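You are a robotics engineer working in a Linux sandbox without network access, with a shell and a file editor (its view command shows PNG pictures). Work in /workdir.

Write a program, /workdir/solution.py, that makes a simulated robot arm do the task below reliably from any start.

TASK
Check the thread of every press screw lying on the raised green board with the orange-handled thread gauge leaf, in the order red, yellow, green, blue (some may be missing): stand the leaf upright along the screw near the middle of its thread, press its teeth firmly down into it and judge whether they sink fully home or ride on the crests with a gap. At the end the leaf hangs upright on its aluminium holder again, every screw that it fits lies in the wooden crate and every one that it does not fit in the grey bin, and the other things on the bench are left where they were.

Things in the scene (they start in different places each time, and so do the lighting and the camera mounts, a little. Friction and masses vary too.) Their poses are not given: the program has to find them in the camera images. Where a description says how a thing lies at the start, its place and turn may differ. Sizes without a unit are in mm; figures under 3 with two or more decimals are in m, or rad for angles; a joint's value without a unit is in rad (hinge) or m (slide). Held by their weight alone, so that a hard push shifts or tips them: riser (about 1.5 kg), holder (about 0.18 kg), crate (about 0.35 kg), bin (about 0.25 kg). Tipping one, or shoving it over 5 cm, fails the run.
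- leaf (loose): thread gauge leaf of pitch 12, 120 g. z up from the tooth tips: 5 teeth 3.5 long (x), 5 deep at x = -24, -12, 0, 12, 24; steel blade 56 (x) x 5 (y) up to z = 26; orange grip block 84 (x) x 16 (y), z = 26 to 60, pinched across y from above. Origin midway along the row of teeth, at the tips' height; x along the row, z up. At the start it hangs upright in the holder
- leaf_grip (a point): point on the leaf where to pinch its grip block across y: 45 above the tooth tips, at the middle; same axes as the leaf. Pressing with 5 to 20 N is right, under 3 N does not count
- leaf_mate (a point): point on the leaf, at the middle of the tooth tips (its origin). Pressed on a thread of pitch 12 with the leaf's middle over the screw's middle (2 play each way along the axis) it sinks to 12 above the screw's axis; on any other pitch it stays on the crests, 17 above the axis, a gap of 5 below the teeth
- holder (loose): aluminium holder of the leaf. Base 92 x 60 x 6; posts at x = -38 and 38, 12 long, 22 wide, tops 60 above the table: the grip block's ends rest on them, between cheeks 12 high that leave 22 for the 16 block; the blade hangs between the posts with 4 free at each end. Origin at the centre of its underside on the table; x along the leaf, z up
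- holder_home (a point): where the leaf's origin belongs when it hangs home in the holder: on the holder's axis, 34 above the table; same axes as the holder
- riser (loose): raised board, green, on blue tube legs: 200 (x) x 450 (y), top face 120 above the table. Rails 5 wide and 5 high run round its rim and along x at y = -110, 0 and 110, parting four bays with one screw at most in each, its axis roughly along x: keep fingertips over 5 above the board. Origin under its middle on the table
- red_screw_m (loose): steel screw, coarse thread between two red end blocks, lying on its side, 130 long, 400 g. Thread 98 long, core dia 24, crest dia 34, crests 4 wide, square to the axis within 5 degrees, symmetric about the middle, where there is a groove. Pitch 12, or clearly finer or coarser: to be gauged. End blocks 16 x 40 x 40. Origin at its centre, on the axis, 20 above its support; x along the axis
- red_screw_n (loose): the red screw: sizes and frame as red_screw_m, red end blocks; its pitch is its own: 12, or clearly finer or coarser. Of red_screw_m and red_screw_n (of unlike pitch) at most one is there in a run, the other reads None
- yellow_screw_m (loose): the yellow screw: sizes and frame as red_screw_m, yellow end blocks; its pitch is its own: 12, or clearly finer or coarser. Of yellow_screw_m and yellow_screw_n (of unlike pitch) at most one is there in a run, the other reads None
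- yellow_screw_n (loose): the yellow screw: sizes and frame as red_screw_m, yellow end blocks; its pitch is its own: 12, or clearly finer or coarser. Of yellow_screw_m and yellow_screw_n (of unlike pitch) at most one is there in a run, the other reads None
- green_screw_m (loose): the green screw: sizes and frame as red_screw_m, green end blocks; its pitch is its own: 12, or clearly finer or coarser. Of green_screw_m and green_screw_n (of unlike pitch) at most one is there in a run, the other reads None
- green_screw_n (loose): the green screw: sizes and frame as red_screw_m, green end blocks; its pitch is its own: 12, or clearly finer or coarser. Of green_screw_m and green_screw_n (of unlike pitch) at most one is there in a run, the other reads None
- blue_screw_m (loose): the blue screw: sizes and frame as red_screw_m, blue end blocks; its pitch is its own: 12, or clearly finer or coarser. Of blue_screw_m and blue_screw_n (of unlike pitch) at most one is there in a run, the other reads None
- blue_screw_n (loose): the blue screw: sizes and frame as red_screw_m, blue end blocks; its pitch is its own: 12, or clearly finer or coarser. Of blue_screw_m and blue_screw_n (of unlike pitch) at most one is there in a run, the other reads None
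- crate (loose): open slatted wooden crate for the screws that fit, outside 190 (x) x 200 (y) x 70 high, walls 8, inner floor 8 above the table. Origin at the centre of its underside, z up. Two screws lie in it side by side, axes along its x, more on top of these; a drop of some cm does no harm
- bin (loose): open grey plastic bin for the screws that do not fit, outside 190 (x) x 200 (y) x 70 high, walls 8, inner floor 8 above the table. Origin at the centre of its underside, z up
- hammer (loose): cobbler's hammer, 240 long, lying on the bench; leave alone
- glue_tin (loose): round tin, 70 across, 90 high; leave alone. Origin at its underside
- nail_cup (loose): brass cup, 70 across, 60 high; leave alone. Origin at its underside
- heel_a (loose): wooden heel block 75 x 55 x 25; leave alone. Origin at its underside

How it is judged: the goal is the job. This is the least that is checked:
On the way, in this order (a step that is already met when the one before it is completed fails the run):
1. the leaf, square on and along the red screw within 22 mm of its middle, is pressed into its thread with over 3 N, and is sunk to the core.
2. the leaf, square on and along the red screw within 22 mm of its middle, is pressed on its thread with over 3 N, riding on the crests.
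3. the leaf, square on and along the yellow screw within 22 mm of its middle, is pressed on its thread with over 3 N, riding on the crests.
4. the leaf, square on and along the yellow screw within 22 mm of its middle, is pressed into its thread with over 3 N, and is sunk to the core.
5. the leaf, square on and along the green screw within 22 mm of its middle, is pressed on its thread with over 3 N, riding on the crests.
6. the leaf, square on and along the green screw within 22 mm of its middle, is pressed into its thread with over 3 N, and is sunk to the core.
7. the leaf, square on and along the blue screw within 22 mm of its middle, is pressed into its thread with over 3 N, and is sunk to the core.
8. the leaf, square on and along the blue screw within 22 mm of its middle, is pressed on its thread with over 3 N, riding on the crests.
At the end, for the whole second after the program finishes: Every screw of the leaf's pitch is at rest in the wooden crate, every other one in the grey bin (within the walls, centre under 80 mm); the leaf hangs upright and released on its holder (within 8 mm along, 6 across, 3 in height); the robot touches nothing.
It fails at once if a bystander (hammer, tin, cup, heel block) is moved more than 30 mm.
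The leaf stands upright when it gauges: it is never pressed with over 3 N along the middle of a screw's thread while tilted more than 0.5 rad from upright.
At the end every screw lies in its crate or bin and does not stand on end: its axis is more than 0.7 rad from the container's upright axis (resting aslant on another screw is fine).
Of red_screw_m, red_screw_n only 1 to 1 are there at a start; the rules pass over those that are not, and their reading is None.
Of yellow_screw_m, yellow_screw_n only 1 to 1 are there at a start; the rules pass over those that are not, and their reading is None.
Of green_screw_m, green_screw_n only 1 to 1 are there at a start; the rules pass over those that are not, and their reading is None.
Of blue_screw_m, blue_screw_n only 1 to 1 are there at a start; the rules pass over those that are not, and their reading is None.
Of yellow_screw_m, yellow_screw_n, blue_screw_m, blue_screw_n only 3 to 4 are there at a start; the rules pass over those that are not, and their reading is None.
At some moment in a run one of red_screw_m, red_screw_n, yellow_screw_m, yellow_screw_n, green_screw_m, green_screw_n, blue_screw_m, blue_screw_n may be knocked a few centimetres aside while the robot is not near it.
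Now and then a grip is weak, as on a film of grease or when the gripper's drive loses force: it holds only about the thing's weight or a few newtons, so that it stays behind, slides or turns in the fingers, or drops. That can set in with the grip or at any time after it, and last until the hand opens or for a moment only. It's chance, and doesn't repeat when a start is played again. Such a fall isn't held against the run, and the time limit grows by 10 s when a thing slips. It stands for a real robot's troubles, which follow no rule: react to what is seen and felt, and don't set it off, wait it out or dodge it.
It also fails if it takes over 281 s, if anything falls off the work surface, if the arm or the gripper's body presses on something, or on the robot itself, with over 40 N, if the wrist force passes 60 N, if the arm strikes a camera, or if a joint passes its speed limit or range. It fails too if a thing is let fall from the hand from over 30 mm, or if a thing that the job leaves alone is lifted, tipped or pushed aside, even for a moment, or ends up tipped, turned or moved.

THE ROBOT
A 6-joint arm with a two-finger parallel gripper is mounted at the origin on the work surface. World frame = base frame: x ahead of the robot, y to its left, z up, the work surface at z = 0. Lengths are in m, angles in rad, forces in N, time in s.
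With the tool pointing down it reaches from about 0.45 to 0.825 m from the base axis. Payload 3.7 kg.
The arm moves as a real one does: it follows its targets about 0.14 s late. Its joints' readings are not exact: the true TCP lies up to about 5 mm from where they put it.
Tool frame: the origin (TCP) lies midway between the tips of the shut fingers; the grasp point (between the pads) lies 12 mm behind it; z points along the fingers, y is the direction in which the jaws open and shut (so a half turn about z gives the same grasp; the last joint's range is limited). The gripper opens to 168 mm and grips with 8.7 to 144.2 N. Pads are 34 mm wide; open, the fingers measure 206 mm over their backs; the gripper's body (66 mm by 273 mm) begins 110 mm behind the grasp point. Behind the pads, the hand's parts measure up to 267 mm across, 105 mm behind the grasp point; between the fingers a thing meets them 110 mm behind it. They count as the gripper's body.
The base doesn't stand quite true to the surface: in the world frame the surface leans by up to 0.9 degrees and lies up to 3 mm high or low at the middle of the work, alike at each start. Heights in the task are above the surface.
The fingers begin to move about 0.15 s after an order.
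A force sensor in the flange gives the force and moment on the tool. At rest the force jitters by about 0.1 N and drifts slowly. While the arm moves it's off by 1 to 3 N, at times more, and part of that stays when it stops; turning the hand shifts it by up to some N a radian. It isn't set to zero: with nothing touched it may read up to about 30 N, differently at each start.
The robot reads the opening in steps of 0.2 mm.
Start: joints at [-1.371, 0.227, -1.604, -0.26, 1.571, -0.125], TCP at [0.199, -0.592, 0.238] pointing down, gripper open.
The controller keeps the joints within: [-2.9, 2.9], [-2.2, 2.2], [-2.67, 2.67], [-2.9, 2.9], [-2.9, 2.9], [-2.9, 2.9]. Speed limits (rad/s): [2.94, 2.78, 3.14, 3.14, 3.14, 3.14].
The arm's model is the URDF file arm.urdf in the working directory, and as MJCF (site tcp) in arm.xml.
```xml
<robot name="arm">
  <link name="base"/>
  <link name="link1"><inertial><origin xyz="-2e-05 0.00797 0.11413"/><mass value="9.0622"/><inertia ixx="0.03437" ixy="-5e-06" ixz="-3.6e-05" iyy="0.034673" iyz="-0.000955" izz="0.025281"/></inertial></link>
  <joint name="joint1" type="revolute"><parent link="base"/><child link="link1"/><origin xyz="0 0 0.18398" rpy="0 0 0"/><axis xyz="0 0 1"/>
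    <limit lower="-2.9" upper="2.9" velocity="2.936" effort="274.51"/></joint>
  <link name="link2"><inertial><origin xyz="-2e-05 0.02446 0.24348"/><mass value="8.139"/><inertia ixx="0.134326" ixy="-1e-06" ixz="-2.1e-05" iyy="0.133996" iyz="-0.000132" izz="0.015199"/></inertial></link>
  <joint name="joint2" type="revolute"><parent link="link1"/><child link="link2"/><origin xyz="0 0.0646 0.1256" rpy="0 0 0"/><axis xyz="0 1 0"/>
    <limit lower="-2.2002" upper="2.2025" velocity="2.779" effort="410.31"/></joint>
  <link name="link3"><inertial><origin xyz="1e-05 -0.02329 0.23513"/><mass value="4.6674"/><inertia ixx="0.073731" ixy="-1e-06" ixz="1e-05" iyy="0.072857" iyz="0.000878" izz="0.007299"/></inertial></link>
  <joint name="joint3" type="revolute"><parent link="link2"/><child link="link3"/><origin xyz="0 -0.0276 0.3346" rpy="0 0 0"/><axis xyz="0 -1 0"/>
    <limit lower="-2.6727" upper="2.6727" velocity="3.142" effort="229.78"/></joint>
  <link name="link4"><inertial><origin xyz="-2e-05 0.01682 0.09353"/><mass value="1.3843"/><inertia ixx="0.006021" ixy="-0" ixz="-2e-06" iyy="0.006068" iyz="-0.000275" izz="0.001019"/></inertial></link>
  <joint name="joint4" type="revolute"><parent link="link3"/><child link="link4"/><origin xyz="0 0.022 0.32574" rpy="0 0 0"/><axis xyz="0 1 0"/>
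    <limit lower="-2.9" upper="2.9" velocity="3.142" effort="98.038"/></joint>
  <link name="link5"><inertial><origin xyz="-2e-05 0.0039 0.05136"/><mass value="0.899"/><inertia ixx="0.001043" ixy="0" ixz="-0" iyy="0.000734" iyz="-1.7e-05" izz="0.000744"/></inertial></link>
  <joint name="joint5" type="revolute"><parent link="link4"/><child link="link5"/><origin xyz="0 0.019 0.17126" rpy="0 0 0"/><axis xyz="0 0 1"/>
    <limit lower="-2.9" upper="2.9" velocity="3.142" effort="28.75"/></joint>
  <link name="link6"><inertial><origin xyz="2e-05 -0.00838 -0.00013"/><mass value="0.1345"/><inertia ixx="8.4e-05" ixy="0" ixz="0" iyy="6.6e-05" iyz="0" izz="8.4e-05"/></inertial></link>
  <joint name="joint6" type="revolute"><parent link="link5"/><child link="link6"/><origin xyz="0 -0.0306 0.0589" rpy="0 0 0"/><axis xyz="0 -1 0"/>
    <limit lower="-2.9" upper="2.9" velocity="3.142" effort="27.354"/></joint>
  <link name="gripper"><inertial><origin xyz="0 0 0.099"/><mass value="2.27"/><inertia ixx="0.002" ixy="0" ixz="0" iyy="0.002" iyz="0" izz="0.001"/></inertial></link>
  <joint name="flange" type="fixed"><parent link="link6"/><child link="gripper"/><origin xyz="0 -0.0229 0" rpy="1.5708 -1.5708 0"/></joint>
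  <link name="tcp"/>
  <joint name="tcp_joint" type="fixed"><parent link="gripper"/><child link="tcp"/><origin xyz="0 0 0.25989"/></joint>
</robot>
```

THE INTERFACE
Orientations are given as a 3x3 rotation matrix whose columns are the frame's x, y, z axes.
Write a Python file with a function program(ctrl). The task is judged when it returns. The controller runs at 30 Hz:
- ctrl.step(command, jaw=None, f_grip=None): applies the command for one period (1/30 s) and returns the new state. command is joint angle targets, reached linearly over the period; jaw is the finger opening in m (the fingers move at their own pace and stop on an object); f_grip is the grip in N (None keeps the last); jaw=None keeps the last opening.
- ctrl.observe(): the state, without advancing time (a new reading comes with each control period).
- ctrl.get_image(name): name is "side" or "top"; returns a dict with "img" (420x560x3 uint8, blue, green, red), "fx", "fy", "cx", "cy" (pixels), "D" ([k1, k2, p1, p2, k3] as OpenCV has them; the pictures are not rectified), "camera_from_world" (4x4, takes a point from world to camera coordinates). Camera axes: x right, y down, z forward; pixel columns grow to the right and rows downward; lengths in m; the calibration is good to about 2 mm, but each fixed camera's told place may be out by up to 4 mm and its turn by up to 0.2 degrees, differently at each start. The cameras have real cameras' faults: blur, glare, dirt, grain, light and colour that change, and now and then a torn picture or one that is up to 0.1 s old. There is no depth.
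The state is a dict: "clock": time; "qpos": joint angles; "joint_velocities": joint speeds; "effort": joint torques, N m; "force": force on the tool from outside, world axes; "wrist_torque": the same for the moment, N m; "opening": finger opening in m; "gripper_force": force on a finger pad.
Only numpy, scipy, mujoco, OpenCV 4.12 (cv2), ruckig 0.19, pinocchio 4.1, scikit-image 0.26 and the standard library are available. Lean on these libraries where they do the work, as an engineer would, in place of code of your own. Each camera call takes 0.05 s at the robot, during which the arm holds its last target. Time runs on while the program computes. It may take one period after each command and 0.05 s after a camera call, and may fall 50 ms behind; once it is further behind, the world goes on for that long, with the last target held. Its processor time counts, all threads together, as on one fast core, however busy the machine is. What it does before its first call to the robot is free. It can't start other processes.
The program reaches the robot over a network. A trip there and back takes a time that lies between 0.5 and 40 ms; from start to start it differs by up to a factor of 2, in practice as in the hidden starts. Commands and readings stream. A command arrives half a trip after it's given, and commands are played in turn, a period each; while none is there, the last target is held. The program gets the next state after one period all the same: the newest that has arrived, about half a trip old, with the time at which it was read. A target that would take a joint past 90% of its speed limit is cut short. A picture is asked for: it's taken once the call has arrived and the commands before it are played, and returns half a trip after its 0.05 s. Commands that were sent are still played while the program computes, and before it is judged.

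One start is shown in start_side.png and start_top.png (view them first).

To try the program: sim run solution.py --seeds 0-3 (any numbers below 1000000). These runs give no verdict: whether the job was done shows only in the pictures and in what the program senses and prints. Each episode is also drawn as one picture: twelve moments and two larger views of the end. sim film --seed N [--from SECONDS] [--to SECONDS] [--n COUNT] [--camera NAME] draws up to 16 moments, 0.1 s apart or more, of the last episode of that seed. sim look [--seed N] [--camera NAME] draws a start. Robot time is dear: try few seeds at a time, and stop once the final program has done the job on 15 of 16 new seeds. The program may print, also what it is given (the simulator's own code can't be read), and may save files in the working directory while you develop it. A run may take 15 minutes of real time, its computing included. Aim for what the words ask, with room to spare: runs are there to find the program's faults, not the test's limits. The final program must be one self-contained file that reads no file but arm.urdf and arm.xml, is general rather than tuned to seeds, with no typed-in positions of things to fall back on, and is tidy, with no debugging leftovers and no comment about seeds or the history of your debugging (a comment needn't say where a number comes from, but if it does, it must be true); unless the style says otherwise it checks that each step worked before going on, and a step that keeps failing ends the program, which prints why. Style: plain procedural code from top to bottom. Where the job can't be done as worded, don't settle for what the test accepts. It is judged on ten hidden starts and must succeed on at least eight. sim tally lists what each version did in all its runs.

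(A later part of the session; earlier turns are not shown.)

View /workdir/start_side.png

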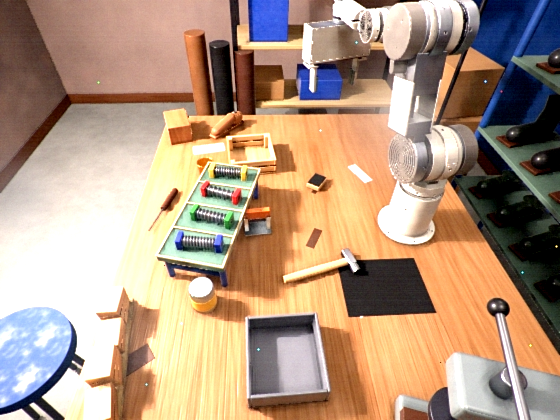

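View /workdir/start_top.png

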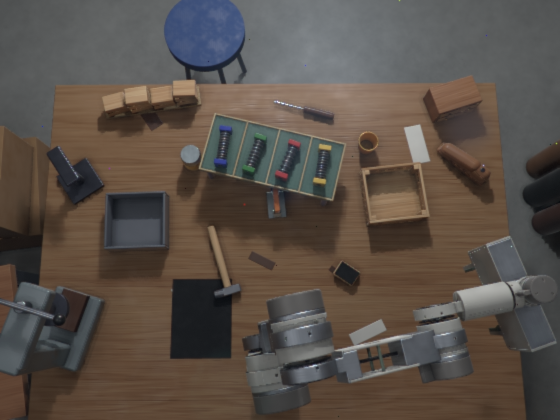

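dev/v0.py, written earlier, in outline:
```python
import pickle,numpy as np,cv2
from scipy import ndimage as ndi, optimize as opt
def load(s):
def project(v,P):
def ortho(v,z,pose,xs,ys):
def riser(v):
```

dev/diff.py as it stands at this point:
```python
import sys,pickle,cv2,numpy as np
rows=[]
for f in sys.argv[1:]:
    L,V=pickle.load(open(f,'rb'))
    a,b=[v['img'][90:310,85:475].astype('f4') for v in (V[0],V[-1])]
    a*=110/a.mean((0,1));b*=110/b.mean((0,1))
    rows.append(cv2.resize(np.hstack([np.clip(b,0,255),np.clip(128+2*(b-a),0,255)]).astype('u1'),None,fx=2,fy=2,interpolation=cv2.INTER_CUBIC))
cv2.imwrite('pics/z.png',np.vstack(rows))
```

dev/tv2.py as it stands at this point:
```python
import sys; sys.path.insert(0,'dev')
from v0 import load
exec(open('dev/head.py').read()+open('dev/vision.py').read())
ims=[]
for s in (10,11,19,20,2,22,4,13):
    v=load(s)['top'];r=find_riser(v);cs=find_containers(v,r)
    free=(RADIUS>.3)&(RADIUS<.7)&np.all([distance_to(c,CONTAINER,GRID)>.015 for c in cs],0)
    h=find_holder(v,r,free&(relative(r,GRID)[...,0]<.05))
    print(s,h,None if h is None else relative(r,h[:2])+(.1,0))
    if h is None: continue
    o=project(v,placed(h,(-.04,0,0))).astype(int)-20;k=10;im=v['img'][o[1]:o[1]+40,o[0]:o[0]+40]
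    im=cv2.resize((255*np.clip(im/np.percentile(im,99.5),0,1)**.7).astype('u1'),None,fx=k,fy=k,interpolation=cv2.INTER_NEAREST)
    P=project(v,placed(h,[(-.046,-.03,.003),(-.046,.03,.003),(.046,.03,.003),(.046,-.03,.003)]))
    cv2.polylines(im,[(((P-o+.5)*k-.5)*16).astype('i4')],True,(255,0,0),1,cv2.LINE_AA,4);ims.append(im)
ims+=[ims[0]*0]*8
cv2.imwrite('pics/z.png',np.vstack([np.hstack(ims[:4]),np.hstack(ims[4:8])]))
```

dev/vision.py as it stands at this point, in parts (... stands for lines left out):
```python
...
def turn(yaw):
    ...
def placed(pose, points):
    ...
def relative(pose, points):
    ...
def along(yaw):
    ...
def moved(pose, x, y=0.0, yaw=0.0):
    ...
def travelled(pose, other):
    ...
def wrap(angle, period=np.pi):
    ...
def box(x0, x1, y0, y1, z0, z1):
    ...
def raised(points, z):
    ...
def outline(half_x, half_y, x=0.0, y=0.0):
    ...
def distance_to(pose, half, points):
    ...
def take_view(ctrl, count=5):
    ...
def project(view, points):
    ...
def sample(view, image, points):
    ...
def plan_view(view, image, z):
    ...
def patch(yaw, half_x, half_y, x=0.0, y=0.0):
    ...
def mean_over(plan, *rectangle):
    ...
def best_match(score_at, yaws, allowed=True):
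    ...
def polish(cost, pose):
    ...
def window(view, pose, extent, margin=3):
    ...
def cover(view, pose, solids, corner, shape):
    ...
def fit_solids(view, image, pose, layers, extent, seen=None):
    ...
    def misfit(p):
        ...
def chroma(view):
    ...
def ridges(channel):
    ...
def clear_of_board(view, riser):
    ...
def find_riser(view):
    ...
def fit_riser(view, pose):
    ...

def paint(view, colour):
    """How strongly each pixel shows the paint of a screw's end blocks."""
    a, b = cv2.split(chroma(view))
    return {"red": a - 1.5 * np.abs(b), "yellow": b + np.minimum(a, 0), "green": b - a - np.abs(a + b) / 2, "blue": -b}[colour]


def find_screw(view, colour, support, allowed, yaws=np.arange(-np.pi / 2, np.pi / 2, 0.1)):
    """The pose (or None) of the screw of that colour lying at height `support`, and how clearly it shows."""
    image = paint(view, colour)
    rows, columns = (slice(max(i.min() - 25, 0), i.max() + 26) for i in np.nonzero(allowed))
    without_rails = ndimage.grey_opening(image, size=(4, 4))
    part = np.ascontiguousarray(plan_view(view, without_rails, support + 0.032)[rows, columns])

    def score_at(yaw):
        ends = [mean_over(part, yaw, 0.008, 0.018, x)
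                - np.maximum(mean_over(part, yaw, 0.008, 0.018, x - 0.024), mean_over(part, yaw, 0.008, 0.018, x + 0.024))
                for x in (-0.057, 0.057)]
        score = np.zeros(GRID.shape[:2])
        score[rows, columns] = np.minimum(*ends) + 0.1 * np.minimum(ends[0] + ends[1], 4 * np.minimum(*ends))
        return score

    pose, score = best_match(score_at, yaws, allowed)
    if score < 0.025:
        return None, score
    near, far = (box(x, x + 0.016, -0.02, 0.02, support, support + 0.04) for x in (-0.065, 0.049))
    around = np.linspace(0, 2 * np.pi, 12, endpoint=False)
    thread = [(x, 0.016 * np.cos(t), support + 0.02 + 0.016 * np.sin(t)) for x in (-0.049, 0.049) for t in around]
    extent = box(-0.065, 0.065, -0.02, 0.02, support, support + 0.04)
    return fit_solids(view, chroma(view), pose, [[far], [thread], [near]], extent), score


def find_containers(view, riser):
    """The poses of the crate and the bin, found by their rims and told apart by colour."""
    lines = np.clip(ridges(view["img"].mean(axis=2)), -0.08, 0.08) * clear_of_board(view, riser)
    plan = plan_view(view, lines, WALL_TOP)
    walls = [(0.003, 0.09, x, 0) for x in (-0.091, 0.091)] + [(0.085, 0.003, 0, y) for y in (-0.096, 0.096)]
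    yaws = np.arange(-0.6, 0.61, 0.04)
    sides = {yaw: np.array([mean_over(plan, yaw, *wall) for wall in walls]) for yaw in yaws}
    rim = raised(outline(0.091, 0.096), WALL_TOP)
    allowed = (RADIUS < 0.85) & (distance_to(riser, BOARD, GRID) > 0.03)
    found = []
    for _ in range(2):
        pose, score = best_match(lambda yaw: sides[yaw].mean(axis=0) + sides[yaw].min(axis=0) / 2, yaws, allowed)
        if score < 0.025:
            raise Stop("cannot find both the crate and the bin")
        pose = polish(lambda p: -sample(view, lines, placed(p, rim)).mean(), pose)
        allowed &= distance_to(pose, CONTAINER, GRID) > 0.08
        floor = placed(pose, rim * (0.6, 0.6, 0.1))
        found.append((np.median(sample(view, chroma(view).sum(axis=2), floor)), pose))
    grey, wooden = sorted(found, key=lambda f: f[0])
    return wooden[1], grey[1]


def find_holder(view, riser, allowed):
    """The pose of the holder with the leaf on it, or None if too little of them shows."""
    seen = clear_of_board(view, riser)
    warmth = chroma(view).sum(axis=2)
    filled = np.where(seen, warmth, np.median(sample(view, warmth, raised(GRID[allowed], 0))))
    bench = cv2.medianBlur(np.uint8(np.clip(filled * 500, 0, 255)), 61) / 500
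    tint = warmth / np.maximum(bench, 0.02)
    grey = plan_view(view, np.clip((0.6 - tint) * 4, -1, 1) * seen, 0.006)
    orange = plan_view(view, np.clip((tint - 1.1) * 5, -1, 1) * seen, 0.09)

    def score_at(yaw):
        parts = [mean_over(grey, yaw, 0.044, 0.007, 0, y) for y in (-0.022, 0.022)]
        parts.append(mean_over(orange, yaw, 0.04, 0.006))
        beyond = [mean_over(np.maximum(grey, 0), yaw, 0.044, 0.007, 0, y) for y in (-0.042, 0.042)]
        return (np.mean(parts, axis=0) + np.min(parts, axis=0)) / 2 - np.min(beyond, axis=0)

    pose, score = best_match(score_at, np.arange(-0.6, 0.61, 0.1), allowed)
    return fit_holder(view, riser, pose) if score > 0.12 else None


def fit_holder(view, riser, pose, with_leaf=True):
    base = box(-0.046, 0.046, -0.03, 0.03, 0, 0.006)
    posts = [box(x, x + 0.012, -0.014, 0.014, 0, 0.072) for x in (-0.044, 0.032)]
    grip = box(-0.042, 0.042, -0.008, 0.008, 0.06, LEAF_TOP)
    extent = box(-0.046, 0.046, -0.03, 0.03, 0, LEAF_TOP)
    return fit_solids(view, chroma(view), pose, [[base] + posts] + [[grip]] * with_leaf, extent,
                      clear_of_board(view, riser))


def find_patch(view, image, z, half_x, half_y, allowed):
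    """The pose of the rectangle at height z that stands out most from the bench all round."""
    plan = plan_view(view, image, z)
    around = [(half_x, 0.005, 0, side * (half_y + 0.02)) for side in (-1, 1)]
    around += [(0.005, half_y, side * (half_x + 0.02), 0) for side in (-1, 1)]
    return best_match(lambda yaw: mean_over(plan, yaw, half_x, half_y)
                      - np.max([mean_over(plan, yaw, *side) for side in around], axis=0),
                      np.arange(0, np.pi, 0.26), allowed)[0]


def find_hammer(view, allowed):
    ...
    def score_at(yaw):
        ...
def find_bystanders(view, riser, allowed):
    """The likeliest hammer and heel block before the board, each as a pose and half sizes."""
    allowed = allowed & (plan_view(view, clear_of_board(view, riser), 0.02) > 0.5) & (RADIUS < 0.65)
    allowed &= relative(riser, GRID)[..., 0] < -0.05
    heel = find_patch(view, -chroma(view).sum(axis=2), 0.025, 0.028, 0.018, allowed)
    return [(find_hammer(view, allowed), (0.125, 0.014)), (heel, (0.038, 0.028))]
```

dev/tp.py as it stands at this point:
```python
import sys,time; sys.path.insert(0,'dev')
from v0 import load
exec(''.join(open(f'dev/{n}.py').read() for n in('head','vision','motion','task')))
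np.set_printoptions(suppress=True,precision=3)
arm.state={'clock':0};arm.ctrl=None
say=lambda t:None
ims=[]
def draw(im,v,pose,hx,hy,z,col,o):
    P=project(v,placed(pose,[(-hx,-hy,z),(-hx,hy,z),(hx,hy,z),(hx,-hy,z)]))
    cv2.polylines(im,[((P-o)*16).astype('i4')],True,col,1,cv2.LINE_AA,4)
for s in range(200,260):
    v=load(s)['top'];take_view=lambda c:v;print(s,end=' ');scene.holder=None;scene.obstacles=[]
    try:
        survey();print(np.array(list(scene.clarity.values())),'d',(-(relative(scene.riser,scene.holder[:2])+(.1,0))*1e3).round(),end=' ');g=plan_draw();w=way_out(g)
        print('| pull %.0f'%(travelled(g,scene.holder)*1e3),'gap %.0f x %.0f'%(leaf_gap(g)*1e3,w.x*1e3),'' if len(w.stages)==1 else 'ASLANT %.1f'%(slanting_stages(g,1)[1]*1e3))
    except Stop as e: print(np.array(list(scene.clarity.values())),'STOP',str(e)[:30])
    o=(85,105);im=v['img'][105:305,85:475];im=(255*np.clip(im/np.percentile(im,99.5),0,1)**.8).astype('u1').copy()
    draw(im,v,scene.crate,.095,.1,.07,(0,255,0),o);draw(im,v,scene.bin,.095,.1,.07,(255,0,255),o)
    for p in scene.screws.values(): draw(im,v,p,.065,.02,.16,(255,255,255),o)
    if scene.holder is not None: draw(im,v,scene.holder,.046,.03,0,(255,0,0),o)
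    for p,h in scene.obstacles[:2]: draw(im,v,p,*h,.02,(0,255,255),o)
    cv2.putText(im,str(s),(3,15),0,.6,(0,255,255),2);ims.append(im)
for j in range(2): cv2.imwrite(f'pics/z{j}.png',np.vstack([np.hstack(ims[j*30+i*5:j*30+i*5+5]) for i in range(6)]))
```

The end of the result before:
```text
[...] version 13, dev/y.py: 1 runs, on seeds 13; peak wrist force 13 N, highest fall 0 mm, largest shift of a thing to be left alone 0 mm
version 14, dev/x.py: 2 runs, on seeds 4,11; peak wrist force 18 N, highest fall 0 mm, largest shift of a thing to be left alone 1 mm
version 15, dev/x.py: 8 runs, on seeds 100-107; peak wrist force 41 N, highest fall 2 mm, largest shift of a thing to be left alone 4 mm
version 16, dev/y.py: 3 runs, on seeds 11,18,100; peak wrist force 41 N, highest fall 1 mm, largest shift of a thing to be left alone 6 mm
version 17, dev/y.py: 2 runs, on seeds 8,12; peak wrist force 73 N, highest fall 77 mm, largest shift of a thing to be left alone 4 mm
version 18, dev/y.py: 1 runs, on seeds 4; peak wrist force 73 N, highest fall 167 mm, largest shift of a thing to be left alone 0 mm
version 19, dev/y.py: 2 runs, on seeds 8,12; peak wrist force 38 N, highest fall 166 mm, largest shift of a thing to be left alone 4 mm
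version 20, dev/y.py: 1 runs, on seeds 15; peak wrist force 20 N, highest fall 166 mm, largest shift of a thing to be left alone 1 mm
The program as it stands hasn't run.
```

```bash
cd /workdir; cat > dev/sh.py <<'E'
import sys; sys.path.insert(0,'dev')
from v0 import *
ims=[]
for s in sys.argv[1:]:
    v=load(int(s))['top'];im=v['img'][95:315,65:495];im=(255*np.clip(im/np.percentile(im,99.7),0,1)**.9).astype('u1').copy()
    im=cv2.resize(im,None,fx=2,fy=2,interpolation=cv2.INTER_CUBIC);cv2.putText(im,s,(3,20),0,.8,(0,255,255),2);ims.append(im)
if len(ims)%2: ims.append(ims[0]*0)
cv2.imwrite('pics/z.png',np.vstack([np.hstack(ims[i:i+2]) for i in range(0,len(ims),2)]))
E
python3 dev/sh.py 207 239 228 245 218 243; time python3 dev/tp.py
```

View /workdir/pics/z.png

```text
200 [0.296 0.019 0.178 0.184] d [189. -67.] | pull 0 gap 146 x 0 
201 [0.304 0.008 0.227 0.177] d [172. -61.] | pull 0 gap 129 x 0 
202 [0.361 0.015 0.217 0.245] d [ 66. 288.] | pull 0 gap 61 x 0 
203 [0.318 0.099 0.246 0.216] d [30. 34.] | pull 22 gap 9 x 0 
204 [0.11  0.142 0.102 0.207] d [-5. 16.] | pull 42 gap -6 x -1 ASLANT 2.7
205 [0.292 0.139 0.206 0.019] d [ 49. -68.] | pull 0 gap 6 x 0 
206 [0.206 0.111 0.249 0.173] d [70.  3.] | pull 0 gap 28 x 0 
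207 [0.317 0.157 0.245 0.254] d [  69. -259.] | pull 0 gap 35 x 0 
208 [0.243 0.13  0.157 0.199] d [ 7. 64.] | pull 42 gap 9 x 0 
209 [0.333 0.095 0.221 0.264] d [130.  -8.] | pull 0 gap 87 x 0 
210 [0.235 0.099 0.215 0.186] d [ 112. -146.] | pull 0 gap 70 x 0 
211 [0.121 0.095 0.165 0.064] d [ 2. 13.] | pull 18 gap -22 x -20 ASLANT 0.9
212 [0.345 0.128 0.236 0.223] d [137. -76.] | pull 0 gap 95 x 0 
213 [0.26  0.006 0.194 0.146] d [ 37. 100.] | pull 14 gap 9 x 0 
214 [0.319 0.149 0.206 0.262] d [ 95. 152.] | pull 0 gap 52 x 0 
215 [0.319 0.006 0.249 0.199] STOP the leaf is not to be seen: it
216 [0.348 0.155 0.24  0.233] d [142. 192.] | pull 0 gap 99 x 0 
217 [0.28  0.093 0.171 0.182] d [  59. -104.] | pull 0 gap 17 x 0 
218 [0.209 0.129 0.101 0.129] d [ 132. -247.] [0.209 0.129 0.101 0.129] STOP the leaf stands too far under 
219 [0.327 0.137 0.21  0.18 ] d [33. 62.] | pull 18 gap 9 x 0 
220 [0.308 0.099 0.23  0.242] d [128. 228.] | pull 0 gap 86 x 0 
221 [0.37  0.169 0.238 0.27 ] d [93. 44.] | pull 0 gap 50 x 0 
222 [0.333 0.134 0.221 0.222] d [-35.  59.] [0.333 0.134 0.221 0.222] STOP the leaf stands too far under 
223 [0.268 0.099 0.278 0.178] d [61. 59.] | pull 0 gap 18 x 0 
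224 [0.317 0.177 0.196 0.252] d [99.  3.] | pull 0 gap 56 x 0 
225 [0.338 0.114 0.221 0.247] d [  30. -107.] | pull 22 gap 9 x 0 
226 [0.311 0.102 0.219 0.233] d [115. -49.] | pull 0 gap 73 x 0 
227 [0.354 0.137 0.212 0.222] d [-14.   5.] | pull 42 gap -14 x -11 ASLANT 1.7
228 [0.175 0.078 0.086 0.141] STOP the leaf is not to be seen: it
229 [0.299 0.135 0.256 0.245] d [-0. 72.] | pull 42 gap -0 x 0 ASLANT 3.3
230 [0.325 0.168 0.228 0.238] STOP the leaf is not to be seen: it
231 [0.29  0.141 0.228 0.206] d [ 68. -78.] | pull 0 gap 27 x 0 
232 [0.299 0.194 0.22  0.238] d [ 91. -90.] | pull 0 gap 48 x 0 
233 [0.267 0.18  0.233 0.203] d [ 6. 27.] | pull 42 gap 5 x 0 
234 [0.286 0.148 0.266 0.011] d [ 171. -239.] | pull 0 gap 130 x 0 
235 [0.304 0.155 0.246 0.258] STOP the leaf is not to be seen: it
236 [0.311 0.118 0.174 0.181] d [ 82. -58.] | pull 0 gap 39 x 0 
237 [0.321 0.164 0.206 0.25 ] d [  5. -15.] | pull 42 gap 5 x 0 
238 [0.157 0.077 0.173 0.15 ] d [-28.   6.] | pull 46 gap -24 x -21 ASLANT 0.7
239 [0.189 0.021 0.152 0.011] d [40. 34.] | pull 12 gap 10 x 0 
240 [0.294 0.094 0.202 0.214] d [ 46. -72.] | pull 4 gap 8 x 0 
241 [0.291 0.143 0.153 0.233] d [  7. -28.] | pull 42 gap 5 x 0 
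242 [0.317 0.004 0.225 0.24 ] STOP the leaf is not to be seen: it
243 [0.27  0.106 0.228 0.221] d [-2. -1.] [0.27  0.106 0.228 0.221] STOP the leaf stands too far under 
244 [0.301 0.008 0.19  0.156] d [  67. -106.] | pull 0 gap 24 x 0 
245 [0.292 0.092 0.222 0.135] STOP the leaf is not to be seen: it
246 [0.323 0.101 0.24  0.249] d [ 81. -21.] | pull 0 gap 39 x 0 
247 [0.225 0.127 0.131 0.241] d [14. 24.] | pull 40 gap 8 x 0 
248 [0.132 0.111 0.135 0.011] d [55.  8.] | pull 0 gap 13 x 0 
249 [0.261 0.142 0.128 0.11 ] d [ 13. 140.] | pull 32 gap 2 x 0 ASLANT 3.6
250 [0.283 0.086 0.148 0.23 ] d [  23. -138.] | pull 20 gap 1 x 0 ASLANT 3.5
251 [0.156 0.134 0.174 0.111] d [-11. 128.] | pull 42 gap -11 x -12 ASLANT 2.1
252 [0.358 0.094 0.233 0.224] d [-12. -57.] [0.358 0.094 0.233 0.224] STOP the leaf stands too far under 
253 [0.343 0.142 0.259 0.269] d [-15.  45.] [0.343 0.142 0.259 0.269] STOP the leaf stands too far under 
254 [0.308 0.099 0.191 0.255] d [17. 45.] | pull 36 gap 9 x 0 
255 [0.262 0.121 0.223 0.147] d [  19. -113.] | pull 32 gap 8 x 0 
256 [0.26  0.145 0.183 0.015] STOP the leaf is not to be seen: it
257 [0.324 0.111 0.227 0.254] d [ 75. 161.] | pull 0 gap 33 x 0 
258 [0.309 0.1   0.239 0.233] d [44. 91.] | pull 0 gap 6 x 0 
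259 [0.338 0.152 0.231 0.014] d [68. 66.] | pull 0 gap 25 x 0 

real	2m8.184s
user	2m16.109s
sys	0m0.306s
```

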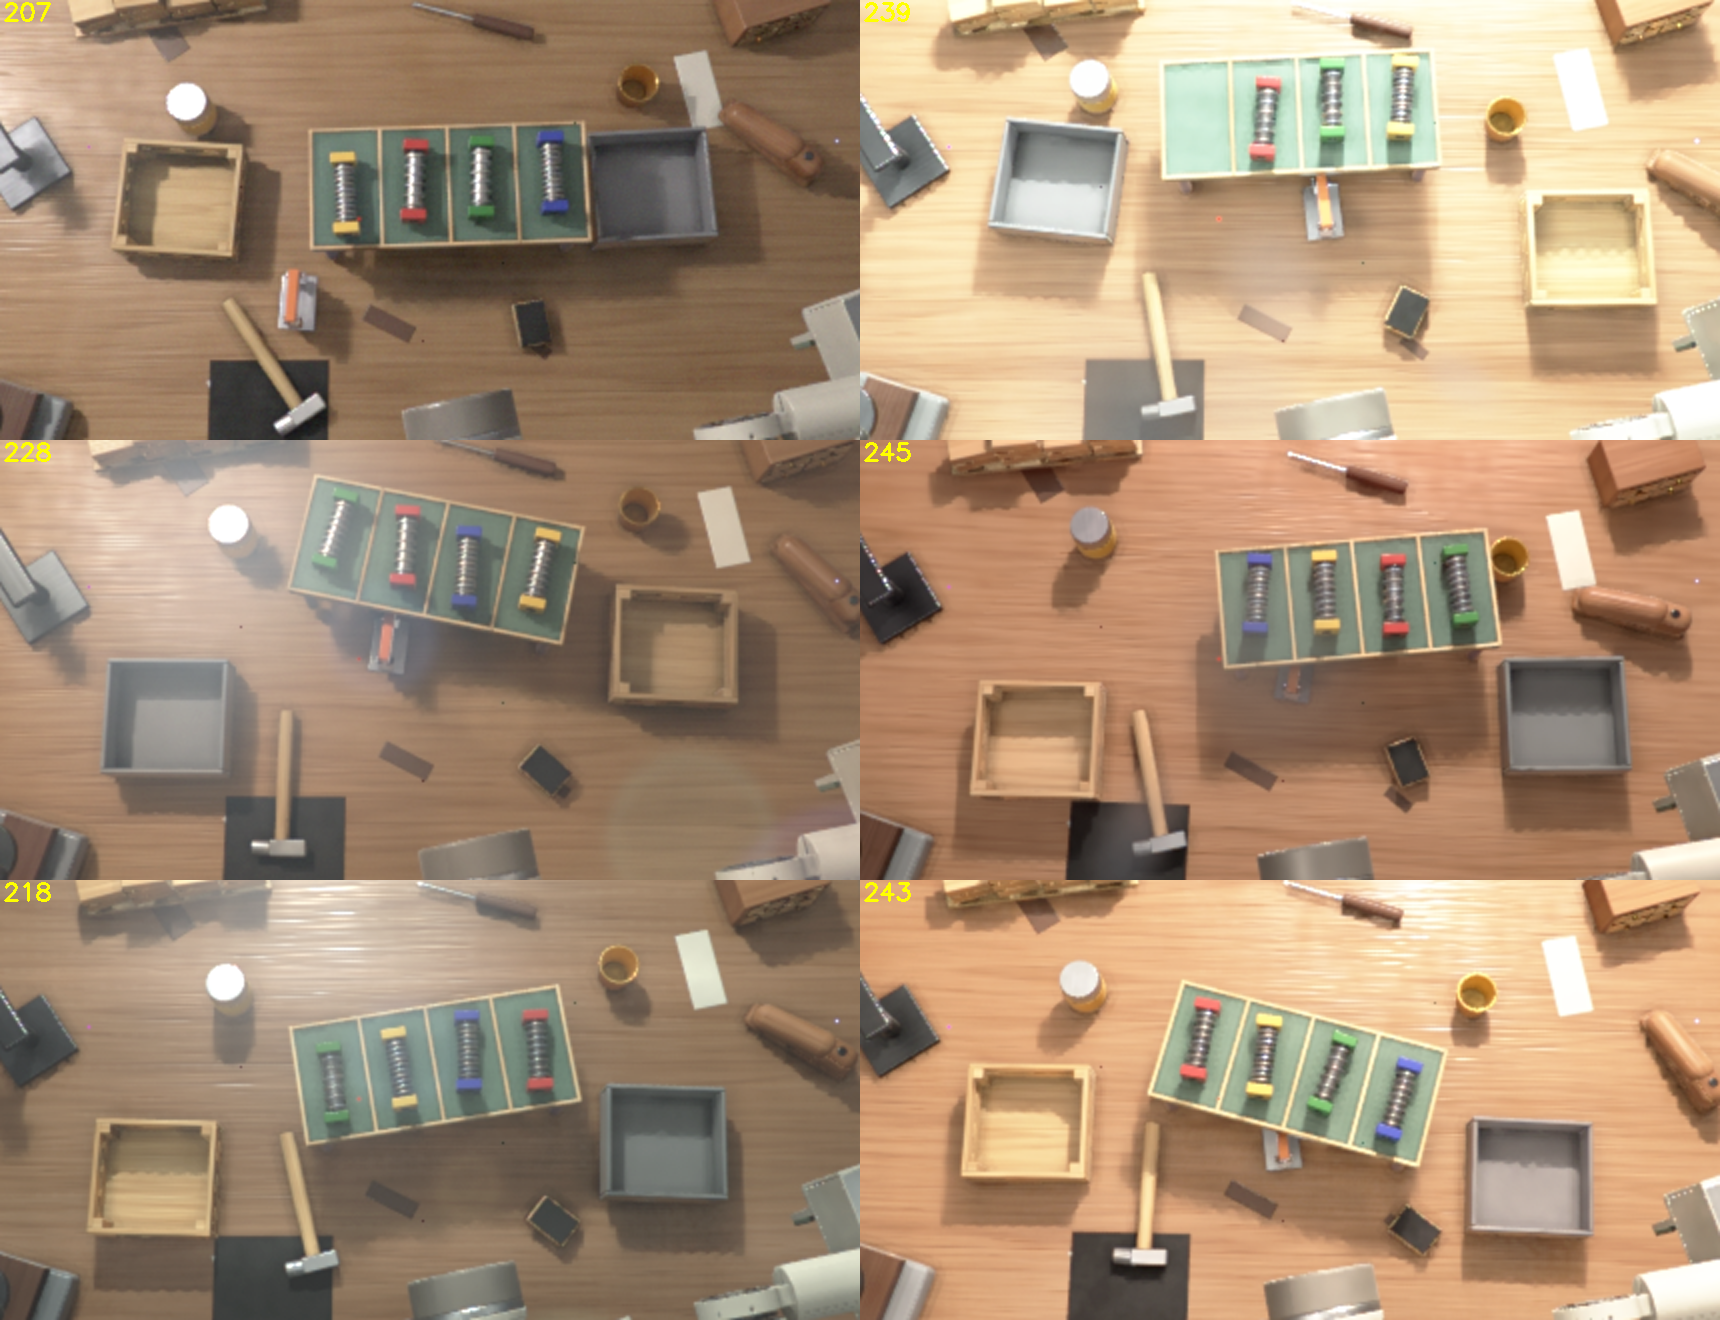

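```bash
cd /workdir; cp dev/vision.py dev/vision_old.py; cp dev/task.py dev/task_old.py; cat > dev/ed.py <<'E'
import re
s=open('dev/vision.py').read()
def swap(name,new):
    global s
    m=re.search(r'def %s\(.*?(?=\n\n\ndef |\Z)'%name,s,re.S); s=s[:m.start()]+new.strip('\n')+s[m.end():]
swap('find_screw','''
def find_screw(view, colour, support, allowed, yaws=np.arange(-np.pi / 2, np.pi / 2, 0.1)):
    """The likeliest pose of the screw of that colour lying at height `support`, and how clearly it shows."""
    rows, columns = (slice(max(i.min() - 25, 0), i.max() + 26) for i in np.nonzero(allowed))
    without_rails = ndimage.grey_opening(paint(view, colour), size=(4, 4))
    part = np.ascontiguousarray(plan_view(view, without_rails, support + 0.032)[rows, columns])

    def block_at(yaw, end):
        block, inner, outer = (mean_over(part, yaw, 0.008, 0.018, end * x) for x in (0.057, 0.033, 0.081))
        beside = np.maximum(*(mean_over(part, yaw, 0.008, 0.006, end * 0.057, y) for y in (-0.034, 0.034)))
        return block - np.maximum(inner, np.minimum(outer, beside))

    def score_at(yaw):
        ends = block_at(yaw, -1), block_at(yaw, 1)
        score = np.zeros(GRID.shape[:2])
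        score[rows, columns] = np.minimum(*ends) + 0.1 * np.minimum(ends[0] + ends[1], 4 * np.minimum(*ends))
        return score

    pose, score = best_match(score_at, yaws, allowed)
    near, far = (box(x, x + 0.016, -0.02, 0.02, support, support + 0.04) for x in (-0.065, 0.049))
    around = np.linspace(0, 2 * np.pi, 12, endpoint=False)
    thread = [(x, 0.016 * np.cos(t), support + 0.02 + 0.016 * np.sin(t)) for x in (-0.049, 0.049) for t in around]
    extent = box(-0.065, 0.065, -0.02, 0.02, support, support + 0.04)
    return fit_solids(view, chroma(view), pose, [[far], [thread], [near]], extent), score


def thread_contrast(view, screw):
    """How much less green the board is along a supposed screw's thread than on both its sides."""
    lines = [placed(screw, [(x, y, z) for x in np.linspace(-0.04, 0.04, 20)])
             for y, z in ((0, BOARD_TOP + 0.03), (-0.03, BOARD_TOP + 0.01), (0.03, BOARD_TOP + 0.01))]
    thread, *sides = (sample(view, chroma(view)[..., 0], line).mean() for line in lines)
    return thread - np.mean(sides)
''')
swap('find_containers','''
def find_bin(view, riser, allowed):
    """The bin is a grey square on the brown bench."""
    seen = clear_of_board(view, riser)
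    grey = -chroma(view).sum(axis=2)
    grey = np.where(seen, grey, np.median(sample(view, grey, raised(GRID[allowed], 0))))
    pose, score = find_patch(view, grey, 0.06, 0.085, 0.09, allowed, np.arange(-0.6, 0.61, 0.1))
    print('bin %.3f'%score,end=' ')
    if score < 0.01:
        raise Stop("cannot find the bin")
    solid = box(-0.095, 0.095, -0.1, 0.1, 0, WALL_TOP)
    return fit_solids(view, chroma(view), pose, [[solid]], solid, seen)


def find_crate(view, riser, allowed):
    """The crate has the bench's colour and is found by its bright rim."""
    lines = np.clip(ridges(view["img"].mean(axis=2)), -0.08, 0.08) * clear_of_board(view, riser)
    plan = plan_view(view, lines, WALL_TOP)
    walls = [(0.003, 0.09, x, 0) for x in (-0.091, 0.091)] + [(0.085, 0.003, 0, y) for y in (-0.096, 0.096)]

    def score_at(yaw):
        sides = [mean_over(plan, yaw, *wall) for wall in walls]
        return np.mean(sides, axis=0) + np.min(sides, axis=0) / 2

    pose, score = best_match(score_at, np.arange(-0.6, 0.61, 0.04), allowed)
    print('crate %.3f'%score,end=' ')
    if score < 0.015:
        raise Stop("cannot find the crate")
    rim = raised(outline(0.091, 0.096), WALL_TOP)
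    return polish(lambda p: -sample(view, lines, placed(p, rim)).mean(), pose)
''')
swap('find_holder','''
def find_holder(view, riser, allowed):
    """The pose of the holder with the leaf on it, or None if too little of them shows:
    an orange bar between two grey strips, with the brown bench beyond both."""
    seen = clear_of_board(view, riser)
    warmth = chroma(view).sum(axis=2)
    warmth /= np.median(sample(view, warmth, raised(GRID[allowed], 0)))
    plans = {z: np.dstack([plan_view(view, image, z) for image in (warmth * seen, seen)]) for z in (0.006, 0.09)}

    def strip(z, yaw, half_y, y):
        """The mean warmth of the part of a strip that shows, and that part's share."""
        total, share = cv2.split(mean_over(plans[z], yaw, 0.042, half_y, 0, y))
        return total / np.maximum(share, 0.01), share

    def score_at(yaw):
        orange, share = strip(0.09, yaw, 0.006, 0)
        grey = [strip(0.006, yaw, 0.005, y)[0] for y in (-0.023, 0.023)]
        bench = [strip(0.006, yaw, 0.006, y)[0] for y in (-0.042, 0.042)]
        steps = [(orange - grey[0]) / 2, (orange - grey[1]) / 2, bench[0] - grey[0], bench[1] - grey[1]]
        return np.minimum(np.mean(steps, axis=0), 2 * np.min(steps, axis=0)) * np.sqrt(np.maximum(share - 0.1, 0))

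    pose, score = best_match(score_at, np.arange(-0.6, 0.61, 0.1), allowed)
    print('holder %.3f'%score,end=' ')
    return fit_holder(view, riser, pose) if score > 0.02 else None
''')
swap('find_patch','''
def find_patch(view, image, z, half_x, half_y, allowed, yaws):
    """The pose of the rectangle at height z that stands out most from the bench all round, and by how much."""
    plan = plan_view(view, image, z)
    around = [(half_x, 0.005, 0, side * (half_y + 0.02)) for side in (-1, 1)]
    around += [(0.005, half_y, side * (half_x + 0.02), 0) for side in (-1, 1)]

    def score_at(yaw):
        sides = [mean_over(plan, yaw, *side) for side in around]
        return mean_over(plan, yaw, half_x, half_y) - (np.max(sides, axis=0) + np.mean(sides, axis=0)) / 2

    return best_match(score_at, yaws, allowed)
''')
s=s.replace("heel = find_patch(view, -chroma(view).sum(axis=2), 0.025, 0.028, 0.018, allowed)","heel, _ = find_patch(view, -chroma(view).sum(axis=2), 0.025, 0.028, 0.018, allowed, np.arange(0, np.pi, 0.26))")
s=s.replace("allowed &= relative(riser, GRID)[..., 0] < -0.05","allowed &= (relative(riser, GRID)[..., 0] < -0.05) & (np.abs(GRID[..., 1]) < 0.4)")
open('dev/vision.py','w').write(s)
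E
python3 dev/ed.py; cat > dev/tq.py <<'E'
import sys,time; sys.path.insert(0,'dev')
from v0 import load
O={};exec(''.join(open(f'dev/{n}.py').read() for n in('head','vision_old','motion')),O)
exec(''.join(open(f'dev/{n}.py').read() for n in('head','vision','motion','task')))
np.set_printoptions(suppress=True,precision=3,linewidth=200)
cv2.setNumThreads(1)
def d(a,b): return 'None' if a is None or b is None else ((a-b)*1e3).round().astype(int)
for s in map(int,sys.argv[1:]):
    v=load(s)['top'];print(s,end=' ');r=find_riser(v)
    c0,b0=O['find_containers'](v,r)
    al=(RADIUS>.42)&(RADIUS<.8)&(distance_to(r,BOARD,GRID)>.03)
    b=find_bin(v,r,al);c=find_crate(v,r,al&(distance_to(b,CONTAINER,GRID)>.08));print(d(b,b0),d(c,c0),end=' ')
    front = (RADIUS > 0.3) & (RADIUS < 0.7) & (relative(r, GRID)[..., 0] < 0.05)
    for k in (c,b): front &= distance_to(k, CONTAINER, GRID) > 0.015
    h=find_holder(v,r,front);print(d(h,O['find_holder'](v,r,front)),end=' | ')
    bays = distance_to(r, (0.055, 0.2), GRID) < 0
    for k in COLOURS:
        y=r[2] + np.arange(-0.5, 0.51, 0.1)
        p,sc=find_screw(v,k,.12,bays,y);p0,_=O['find_screw'](v,k,.12,bays,y)
        print('%.3f/%.3f'%(sc,thread_contrast(v,p)),'-' if p0 is None else abs(d(p,p0)[:2]).max(),end='  ')
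    print()
E
nproc; (seq 0 23; seq 200 259) | OMP_NUM_THREADS=1 OPENBLAS_NUM_THREADS=1 xargs -n 21 -P 4 sh -c 'python3 dev/tq.py "$@" > /tmp/o_$1.txt 2>&1' _ ; cat /tmp/o_*.txt | sort -n
```

```text
4
0 bin 0.111 crate 0.097 [ 0  2 -5] [0 0 0] holder 0.656 [0 0 2] | 0.192/0.048 0  0.118/0.036 0  0.261/0.059 0  0.255/0.061 0  
1 bin 0.150 crate 0.103 [2 3 0] [0 0 0] holder 0.862 [0 0 0] | 0.328/0.054 0  0.202/0.052 0  0.261/0.052 0  0.247/0.054 0  
2 bin 0.165 crate 0.111 [ 0 -1  8] [0 0 0] holder 0.178 None | 0.337/0.070 0  0.167/0.066 0  0.167/0.066 0  0.265/0.072 0  
3 bin 0.145 crate 0.111 [ 2  1 -6] [0 0 0] holder 0.819 [0 0 0] | 0.276/0.072 0  0.180/0.064 0  0.222/0.068 0  0.238/0.064 0  
4 bin 0.164 crate 0.103 [ 7  2 -3] [0 0 0] holder 0.466 [0 0 0] | 0.333/0.062 0  0.030/-0.031 -  0.216/0.066 0  0.230/0.067 0  
5 bin 0.113 crate 0.108 [1 1 8] [0 0 0] holder 1.091 [0 0 0] | 0.319/0.072 0  0.204/0.074 0  0.191/0.058 0  0.227/0.074 0  
6 bin 0.165 crate 0.114 [  1  -3 -10] [0 0 0] holder 0.707 [0 0 2] | 0.312/0.069 0  0.174/0.074 0  0.231/0.072 0  0.241/0.085 0  
7 bin 0.168 crate 0.109 [2 1 6] [0 0 0] holder 0.730 [0 0 0] | 0.315/0.052 0  0.162/0.059 0  0.256/0.057 0  0.238/0.053 0  
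8 bin 0.185 crate 0.099 [ 0 -3  3] [0 0 0] holder 0.804 [0 0 0] | 0.312/0.055 0  0.015/0.056 -  0.205/0.060 0  0.213/0.067 0  
9 bin 0.082 crate 0.110 [-353 -379 -338] [0 0 0] holder 0.422 [ 0  0 -1] | 0.283/0.051 0  0.129/0.044 0  0.222/0.053 0  0.149/0.033 0  
10 bin 0.130 crate 0.103 [ 1 -2 10] [0 0 0] holder 0.170 None | 0.336/0.057 0  0.014/0.049 -  0.227/0.050 0  0.212/0.058 0  
11 bin 0.059 crate 0.107 [-345 -451  -51] [0 0 0] holder 0.262 [-288  214 -248] | 0.180/0.045 0  0.112/0.036 0  0.050/0.025 0  0.170/0.045 0  
12 bin 0.162 crate 0.111 [ 2  4 12] [0 0 0] holder 0.685 [0 0 1] | 0.363/0.057 0  0.163/0.047 0  0.254/0.052 0  0.012/0.057 -  
13 bin 0.058 crate 0.106 [ -5   5 -17] [0 0 0] holder 0.542 [0 0 0] | 0.293/0.042 0  0.163/0.046 0  0.199/0.049 0  0.153/0.039 0  
14 bin 0.130 crate 0.101 [0 0 4] [0 0 0] holder 0.705 [ 0  0 -1] | 0.289/0.057 0  0.025/0.057 -  0.189/0.049 0  0.156/0.048 0  
15 bin 0.129 crate 0.107 [ 3  1 14] [0 0 0] holder 0.684 [0 0 0] | 0.275/0.048 0  0.010/0.007 -  0.224/0.062 0  0.230/0.058 0  
16 bin 0.139 crate 0.108 [1 0 2] [0 0 0] holder 0.653 [ 0  0 -5] | 0.270/0.042 0  0.160/0.045 0  0.179/0.042 0  0.201/0.029 0  
17 bin 0.150 crate 0.107 [ 2  2 -7] [0 0 0] holder 0.684 [0 0 0] | 0.301/0.051 0  0.181/0.060 0  0.253/0.051 0  0.206/0.047 0  
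18 bin 0.134 crate 0.109 [ 2  0 -2] [0 0 0] holder 0.599 [0 0 0] | 0.306/0.055 0  0.156/0.046 0  0.232/0.053 0  0.206/0.054 0  
19 bin 0.127 crate 0.099 [ 0 -1  2] [0 0 0] holder 0.153 None | 0.299/0.051 0  0.154/0.050 0  0.203/0.050 0  0.215/0.056 0  
20 bin 0.144 crate 0.081 [ 1  2 -2] [0 0 0] holder 0.298 None | 0.289/0.053 0  0.196/0.053 0  0.266/0.058 0  0.242/0.058 0  
21 bin 0.142 crate 0.110 [ 7  9 -2] [0 0 0] holder 0.577 [0 0 0] | 0.286/0.044 0  0.013/0.057 -  0.240/0.057 0  0.245/0.058 0  
22 bin 0.162 crate 0.100 [  1   2 -17] [0 0 0] holder 0.175 None | 0.362/0.068 0  0.181/0.060 0  0.255/0.060 0  0.255/0.065 0  
23 bin 0.109 crate 0.102 [ -1  -3 -14] [0 0 0] holder 0.695 [ 0  0 -1] | 0.247/0.056 0  0.133/0.060 0  0.227/0.056 0  0.162/0.049 0  
200 bin 0.145 crate 0.111 [ 2  2 -4] [0 0 0] holder 1.000 [0 0 0] | 0.296/0.059 0  0.028/0.059 -  0.182/0.043 0  0.184/0.057 0  
201 bin 0.129 crate 0.107 [ 1 -2 -1] [0 0 0] holder 0.653 [0 0 0] | 0.307/0.055 0  0.015/0.058 -  0.246/0.058 0  0.177/0.039 0  
202 bin 0.138 crate 0.098 [ 2 -2  0] [0 0 0] holder 0.675 [ 0  0 -2] | 0.361/0.078 0  0.022/-0.038 -  0.220/0.083 0  0.245/0.072 0  
203 bin 0.156 crate 0.100 [ 0 -2  8] [0 0 0] holder 0.665 [0 0 0] | 0.318/0.058 0  0.166/0.055 0  0.246/0.058 0  0.216/0.063 0  
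204 bin 0.143 crate 0.104 [ 2 -3  0] [0 0 0] holder 0.448 [ 0  0 -2] | 0.110/0.027 0  0.169/0.065 0  0.102/0.032 0  0.207/0.049 0  
205 bin 0.152 crate 0.113 [  0   1 -10] [0 0 0] holder 0.728 [0 0 0] | 0.292/0.056 0  0.177/0.058 0  0.206/0.066 0  0.019/-0.111 -  
206 bin 0.123 crate 0.109 [1 1 0] [0 0 0] holder 0.789 [ 0  0 -1] | 0.206/0.044 0  0.161/0.051 0  0.249/0.055 0  0.173/0.045 0  
207 bin 0.135 crate 0.102 [  24 -985  142] [0 0 0] holder 0.733 [0 0 0] | 0.317/0.056 0  0.165/0.059 0  0.248/0.072 0  0.254/0.063 0  
208 bin 0.169 crate 0.113 [ 1  1 -4] [0 0 0] holder 0.496 [ 0  0 -8] | 0.243/0.061 0  0.154/0.064 0  0.157/0.062 0  0.199/0.066 0  
209 bin 0.156 crate 0.106 [4 4 2] [0 0 0] holder 0.666 [ 0  0 -3] | 0.333/0.055 0  0.155/0.054 0  0.223/0.061 0  0.264/0.060 0  
210 bin 0.146 crate 0.096 [ 2 -2  6] [0 0 0] holder 0.602 [0 0 0] | 0.235/0.058 0  0.160/0.074 0  0.217/0.077 0  0.186/0.065 0  
211 bin 0.077 crate 0.099 [ -1  -1 -16] [0 0 0] holder 0.431 [ 0  0 -1] | 0.121/0.019 0  0.118/0.027 0  0.165/0.035 0  0.064/0.020 0  
212 bin 0.156 crate 0.111 [ 2 -1  4] [0 0 0] holder 0.719 [0 0 0] | 0.345/0.070 0  0.179/0.067 0  0.238/0.064 0  0.223/0.063 0  
213 bin 0.125 crate 0.111 [ 1 -1  4] [0 0 0] holder 0.472 [ 0  0 -2] | 0.260/0.051 0  0.011/-0.099 -  0.195/0.056 0  0.146/0.048 0  
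214 bin 0.156 crate 0.102 [ 1 -2  5] [0 0 0] holder 0.943 [0 0 0] | 0.319/0.058 0  0.181/0.058 0  0.228/0.060 0  0.262/0.057 0  
215 bin 0.170 crate 0.096 [ 1 -2 10] [0 0 0] holder 0.135 None | 0.319/0.063 0  0.016/0.098 -  0.263/0.063 0  0.199/0.050 0  
216 bin 0.167 crate 0.105 [  1   3 -21] [0 0 0] holder 0.606 [0 0 0] | 0.348/0.074 0  0.176/0.074 0  0.240/0.066 0  0.233/0.064 0  
217 bin 0.151 crate 0.104 [3 1 3] [0 0 0] holder 0.651 [ 0  0 -1] | 0.280/0.062 0  0.139/0.051 0  0.177/0.049 0  0.182/0.048 0  
218 bin 0.090 crate 0.096 [ 0 -3  8] [0 0 0] holder 0.218 [-105  419 -469] | 0.209/0.043 0  0.137/0.034 0  0.101/0.034 0  0.129/0.040 0  
219 bin 0.140 crate 0.103 [0 1 1] [0 0 0] holder 0.562 [0 0 3] | 0.327/0.059 0  0.137/0.031 0  0.224/0.045 0  0.180/0.039 0  
220 bin 0.147 crate 0.104 [  3   2 -21] [0 0 0] holder 0.656 [0 0 0] | 0.308/0.054 0  0.184/0.062 0  0.242/0.056 0  0.242/0.060 0  
221 bin 0.158 crate 0.113 [2 2 5] [0 0 0] holder 0.717 [ 0  0 -3] | 0.370/0.054 0  0.170/0.060 0  0.256/0.057 0  0.270/0.052 0  
222 bin 0.126 crate 0.108 [  5   2 -17] [0 0 0] holder 0.230 [ 0  1 21] | 0.333/0.059 0  0.181/0.056 0  0.230/0.055 0  0.222/0.055 0  
223 bin 0.116 crate 0.109 [ 9 -1 11] [0 0 0] holder 0.672 [0 0 0] | 0.268/0.045 0  0.148/0.050 0  0.278/0.057 0  0.178/0.041 0  
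224 bin 0.165 crate 0.096 [  3  -3 -12] [0 0 0] holder 0.735 [0 0 0] | 0.317/0.049 0  0.179/0.051 0  0.211/0.048 0  0.252/0.053 0  
225 bin 0.120 crate 0.112 [ 3 -2 -5] [0 0 0] holder 0.810 [ 0  0 -3] | 0.338/0.052 0  0.164/0.047 0  0.226/0.055 0  0.247/0.057 0  
226 bin 0.169 crate 0.112 [ 1 -2  7] [0 0 0] holder 0.739 [0 0 0] | 0.311/0.064 0  0.166/0.063 0  0.231/0.057 0  0.233/0.065 0  
227 bin 0.113 crate 0.106 [ 2 -3  8] [0 0 0] holder 0.274 [ 0  0 -1] | 0.366/0.051 0  0.147/0.055 0  0.218/0.047 0  0.222/0.051 0  
228 bin 0.053 crate 0.103 [ 171 -391  874] [0 0 0] holder 0.221 [-40   0  18] | 0.175/0.037 0  0.135/0.055 0  0.091/0.031 1  0.143/0.039 0  
229 bin 0.132 crate 0.109 [6 0 4] [0 0 0] holder 0.451 [0 0 0] | 0.299/0.048 0  0.150/0.059 0  0.256/0.063 0  0.245/0.054 0  
230 bin 0.176 crate 0.112 [1 2 0] [0 0 0] holder 0.218 None | 0.325/0.054 0  0.169/0.058 0  0.237/0.054 0  0.238/0.065 0  
231 bin 0.120 crate 0.106 [ 1  1 13] [0 0 0] holder 0.672 [0 0 1] | 0.290/0.056 0  0.164/0.058 0  0.230/0.060 0  0.206/0.048 0  
232 bin 0.166 crate 0.110 [ 1 -3  6] [0 0 0] holder 0.911 [0 0 0] | 0.299/0.067 0  0.207/0.072 0  0.221/0.063 0  0.238/0.056 0  
233 bin 0.125 crate 0.104 [ 1 -2  9] [0 0 0] holder 0.773 [0 0 1] | 0.267/0.052 0  0.192/0.052 0  0.253/0.050 0  0.203/0.051 0  
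234 bin 0.169 crate 0.112 [ 2  1 -2] [0 0 0] holder 0.660 [0 0 3] | 0.286/0.051 0  0.160/0.053 0  0.266/0.058 0  0.011/0.051 -  
235 bin 0.136 crate 0.107 [ 1 -7 32] [0 0 0] holder 0.176 None | 0.341/0.054 0  0.158/0.053 0  0.246/0.058 0  0.258/0.061 0  
236 bin 0.111 crate 0.109 [ 2  1 -1] [0 0 0] holder 0.731 [0 0 0] | 0.311/0.066 0  0.129/0.044 0  0.174/0.054 0  0.181/0.059 0  
237 bin 0.158 crate 0.108 [ 0 -6 14] [0 0 0] holder 0.561 [0 0 2] | 0.321/0.060 0  0.181/0.061 0  0.206/0.057 0  0.250/0.065 0  
238 bin 0.090 crate 0.098 [-1  0 -6] [0 0 0] holder 0.168 [ 0  1 13] | 0.183/0.055 0  0.127/0.053 0  0.173/0.054 0  0.150/0.058 0  
239 bin 0.123 crate 0.093 [4 1 0] [0 0 0] holder 0.863 [0 0 0] | 0.189/0.060 0  0.075/0.057 -  0.175/0.050 0  0.011/-0.014 -  
240 bin 0.160 crate 0.110 [ 1 -3  3] [0 0 0] holder 0.670 [1 0 1] | 0.294/0.051 0  0.158/0.050 0  0.202/0.043 0  0.214/0.051 0  
241 bin 0.095 crate 0.102 [ 2  0 -8] [0 0 0] holder 0.646 [ 0  0 -1] | 0.291/0.042 0  0.161/0.039 0  0.153/0.036 0  0.233/0.047 0  
242 bin 0.149 crate 0.105 [ 2 -1  5] [0 0 0] holder 0.194 None | 0.317/0.060 0  0.013/-0.074 -  0.230/0.053 0  0.240/0.062 0  
243 bin 0.141 crate 0.107 [ 2 -2  4] [0 0 0] holder 0.479 [0 0 1] | 0.270/0.065 0  0.133/0.066 0  0.229/0.059 0  0.221/0.061 0  
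244 bin 0.128 crate 0.099 [ 1 -3  3] [0 0 0] holder 0.548 [0 0 0] | 0.301/0.063 0  0.011/-0.080 -  0.190/0.048 0  0.156/0.042 0  
245 bin 0.151 crate 0.106 [ 1 -1 10] [0 0 0] holder 0.204 None | 0.292/0.052 0  0.136/0.045 0  0.222/0.047 0  0.135/0.035 0  
246 bin 0.134 crate 0.106 [-1 -1 -8] [0 0 0] holder 0.857 [0 0 0] | 0.323/0.055 0  0.155/0.053 0  0.247/0.063 0  0.249/0.057 0  
247 bin 0.145 crate 0.108 [ 1 -3 -3] [0 0 0] holder 0.601 [0 0 2] | 0.225/0.030 0  0.146/0.045 0  0.133/0.020 0  0.241/0.049 0  
248 bin 0.041 crate 0.102 [-374 -392 -850] [0 0 0] holder 0.659 [ 0  0 -1] | 0.132/0.028 0  0.115/0.031 0  0.135/0.038 0  0.011/0.028 -  
249 bin 0.101 crate 0.109 [-1 -2 -6] [0 0 0] holder 0.435 [ 0  0 -3] | 0.261/0.066 0  0.145/0.057 0  0.128/0.051 0  0.110/0.044 0  
250 bin 0.158 crate 0.106 [ 9  4 -4] [0 0 0] holder 0.586 [0 0 0] | 0.283/0.042 0  0.137/0.036 0  0.148/0.027 0  0.230/0.051 0  
251 bin 0.151 crate 0.109 [ 1  1 12] [0 0 0] holder 0.285 [0 0 6] | 0.156/0.029 0  0.139/0.047 0  0.180/0.046 0  0.111/0.034 0  
252 bin 0.151 crate 0.104 [ 4 -2 10] [0 0 0] holder 0.421 [ 0  0 -1] | 0.358/0.062 0  0.177/0.061 0  0.233/0.066 0  0.224/0.058 0  
253 bin 0.102 crate 0.103 [10 -2 25] [0 0 0] holder 0.415 [ 0  0 -4] | 0.343/0.064 0  0.166/0.058 0  0.267/0.062 0  0.269/0.068 0  
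254 bin 0.140 crate 0.114 [ 5  4 16] [0 0 0] holder 0.625 [0 0 0] | 0.308/0.058 0  0.174/0.051 0  0.197/0.050 0  0.255/0.060 0  
255 bin 0.142 crate 0.107 [3 3 0] [0 0 0] holder 0.564 [0 0 0] | 0.262/0.039 0  0.164/0.048 0  0.223/0.057 0  0.147/0.038 0  
256 bin 0.127 crate 0.104 [ 2  1 -4] [0 0 0] holder 0.259 None | 0.260/0.064 0  0.170/0.070 0  0.183/0.059 0  0.015/0.001 -  
257 bin 0.164 crate 0.111 [ 1 -2  8] [0 0 0] holder 0.777 [0 0 3] | 0.325/0.059 0  0.189/0.063 0  0.242/0.060 0  0.254/0.066 0  
258 bin 0.171 crate 0.109 [ 1 -2  6] [0 0 0] holder 0.529 [0 0 0] | 0.309/0.060 0  0.105/0.039 0  0.239/0.055 0  0.233/0.063 0  
259 bin 0.147 crate 0.109 [ 6 -2  0] [0 0 0] holder 0.698 [ 0  0 -1] | 0.338/0.057 0  0.173/0.058 0  0.250/0.056 0  0.014/0.057 -
```

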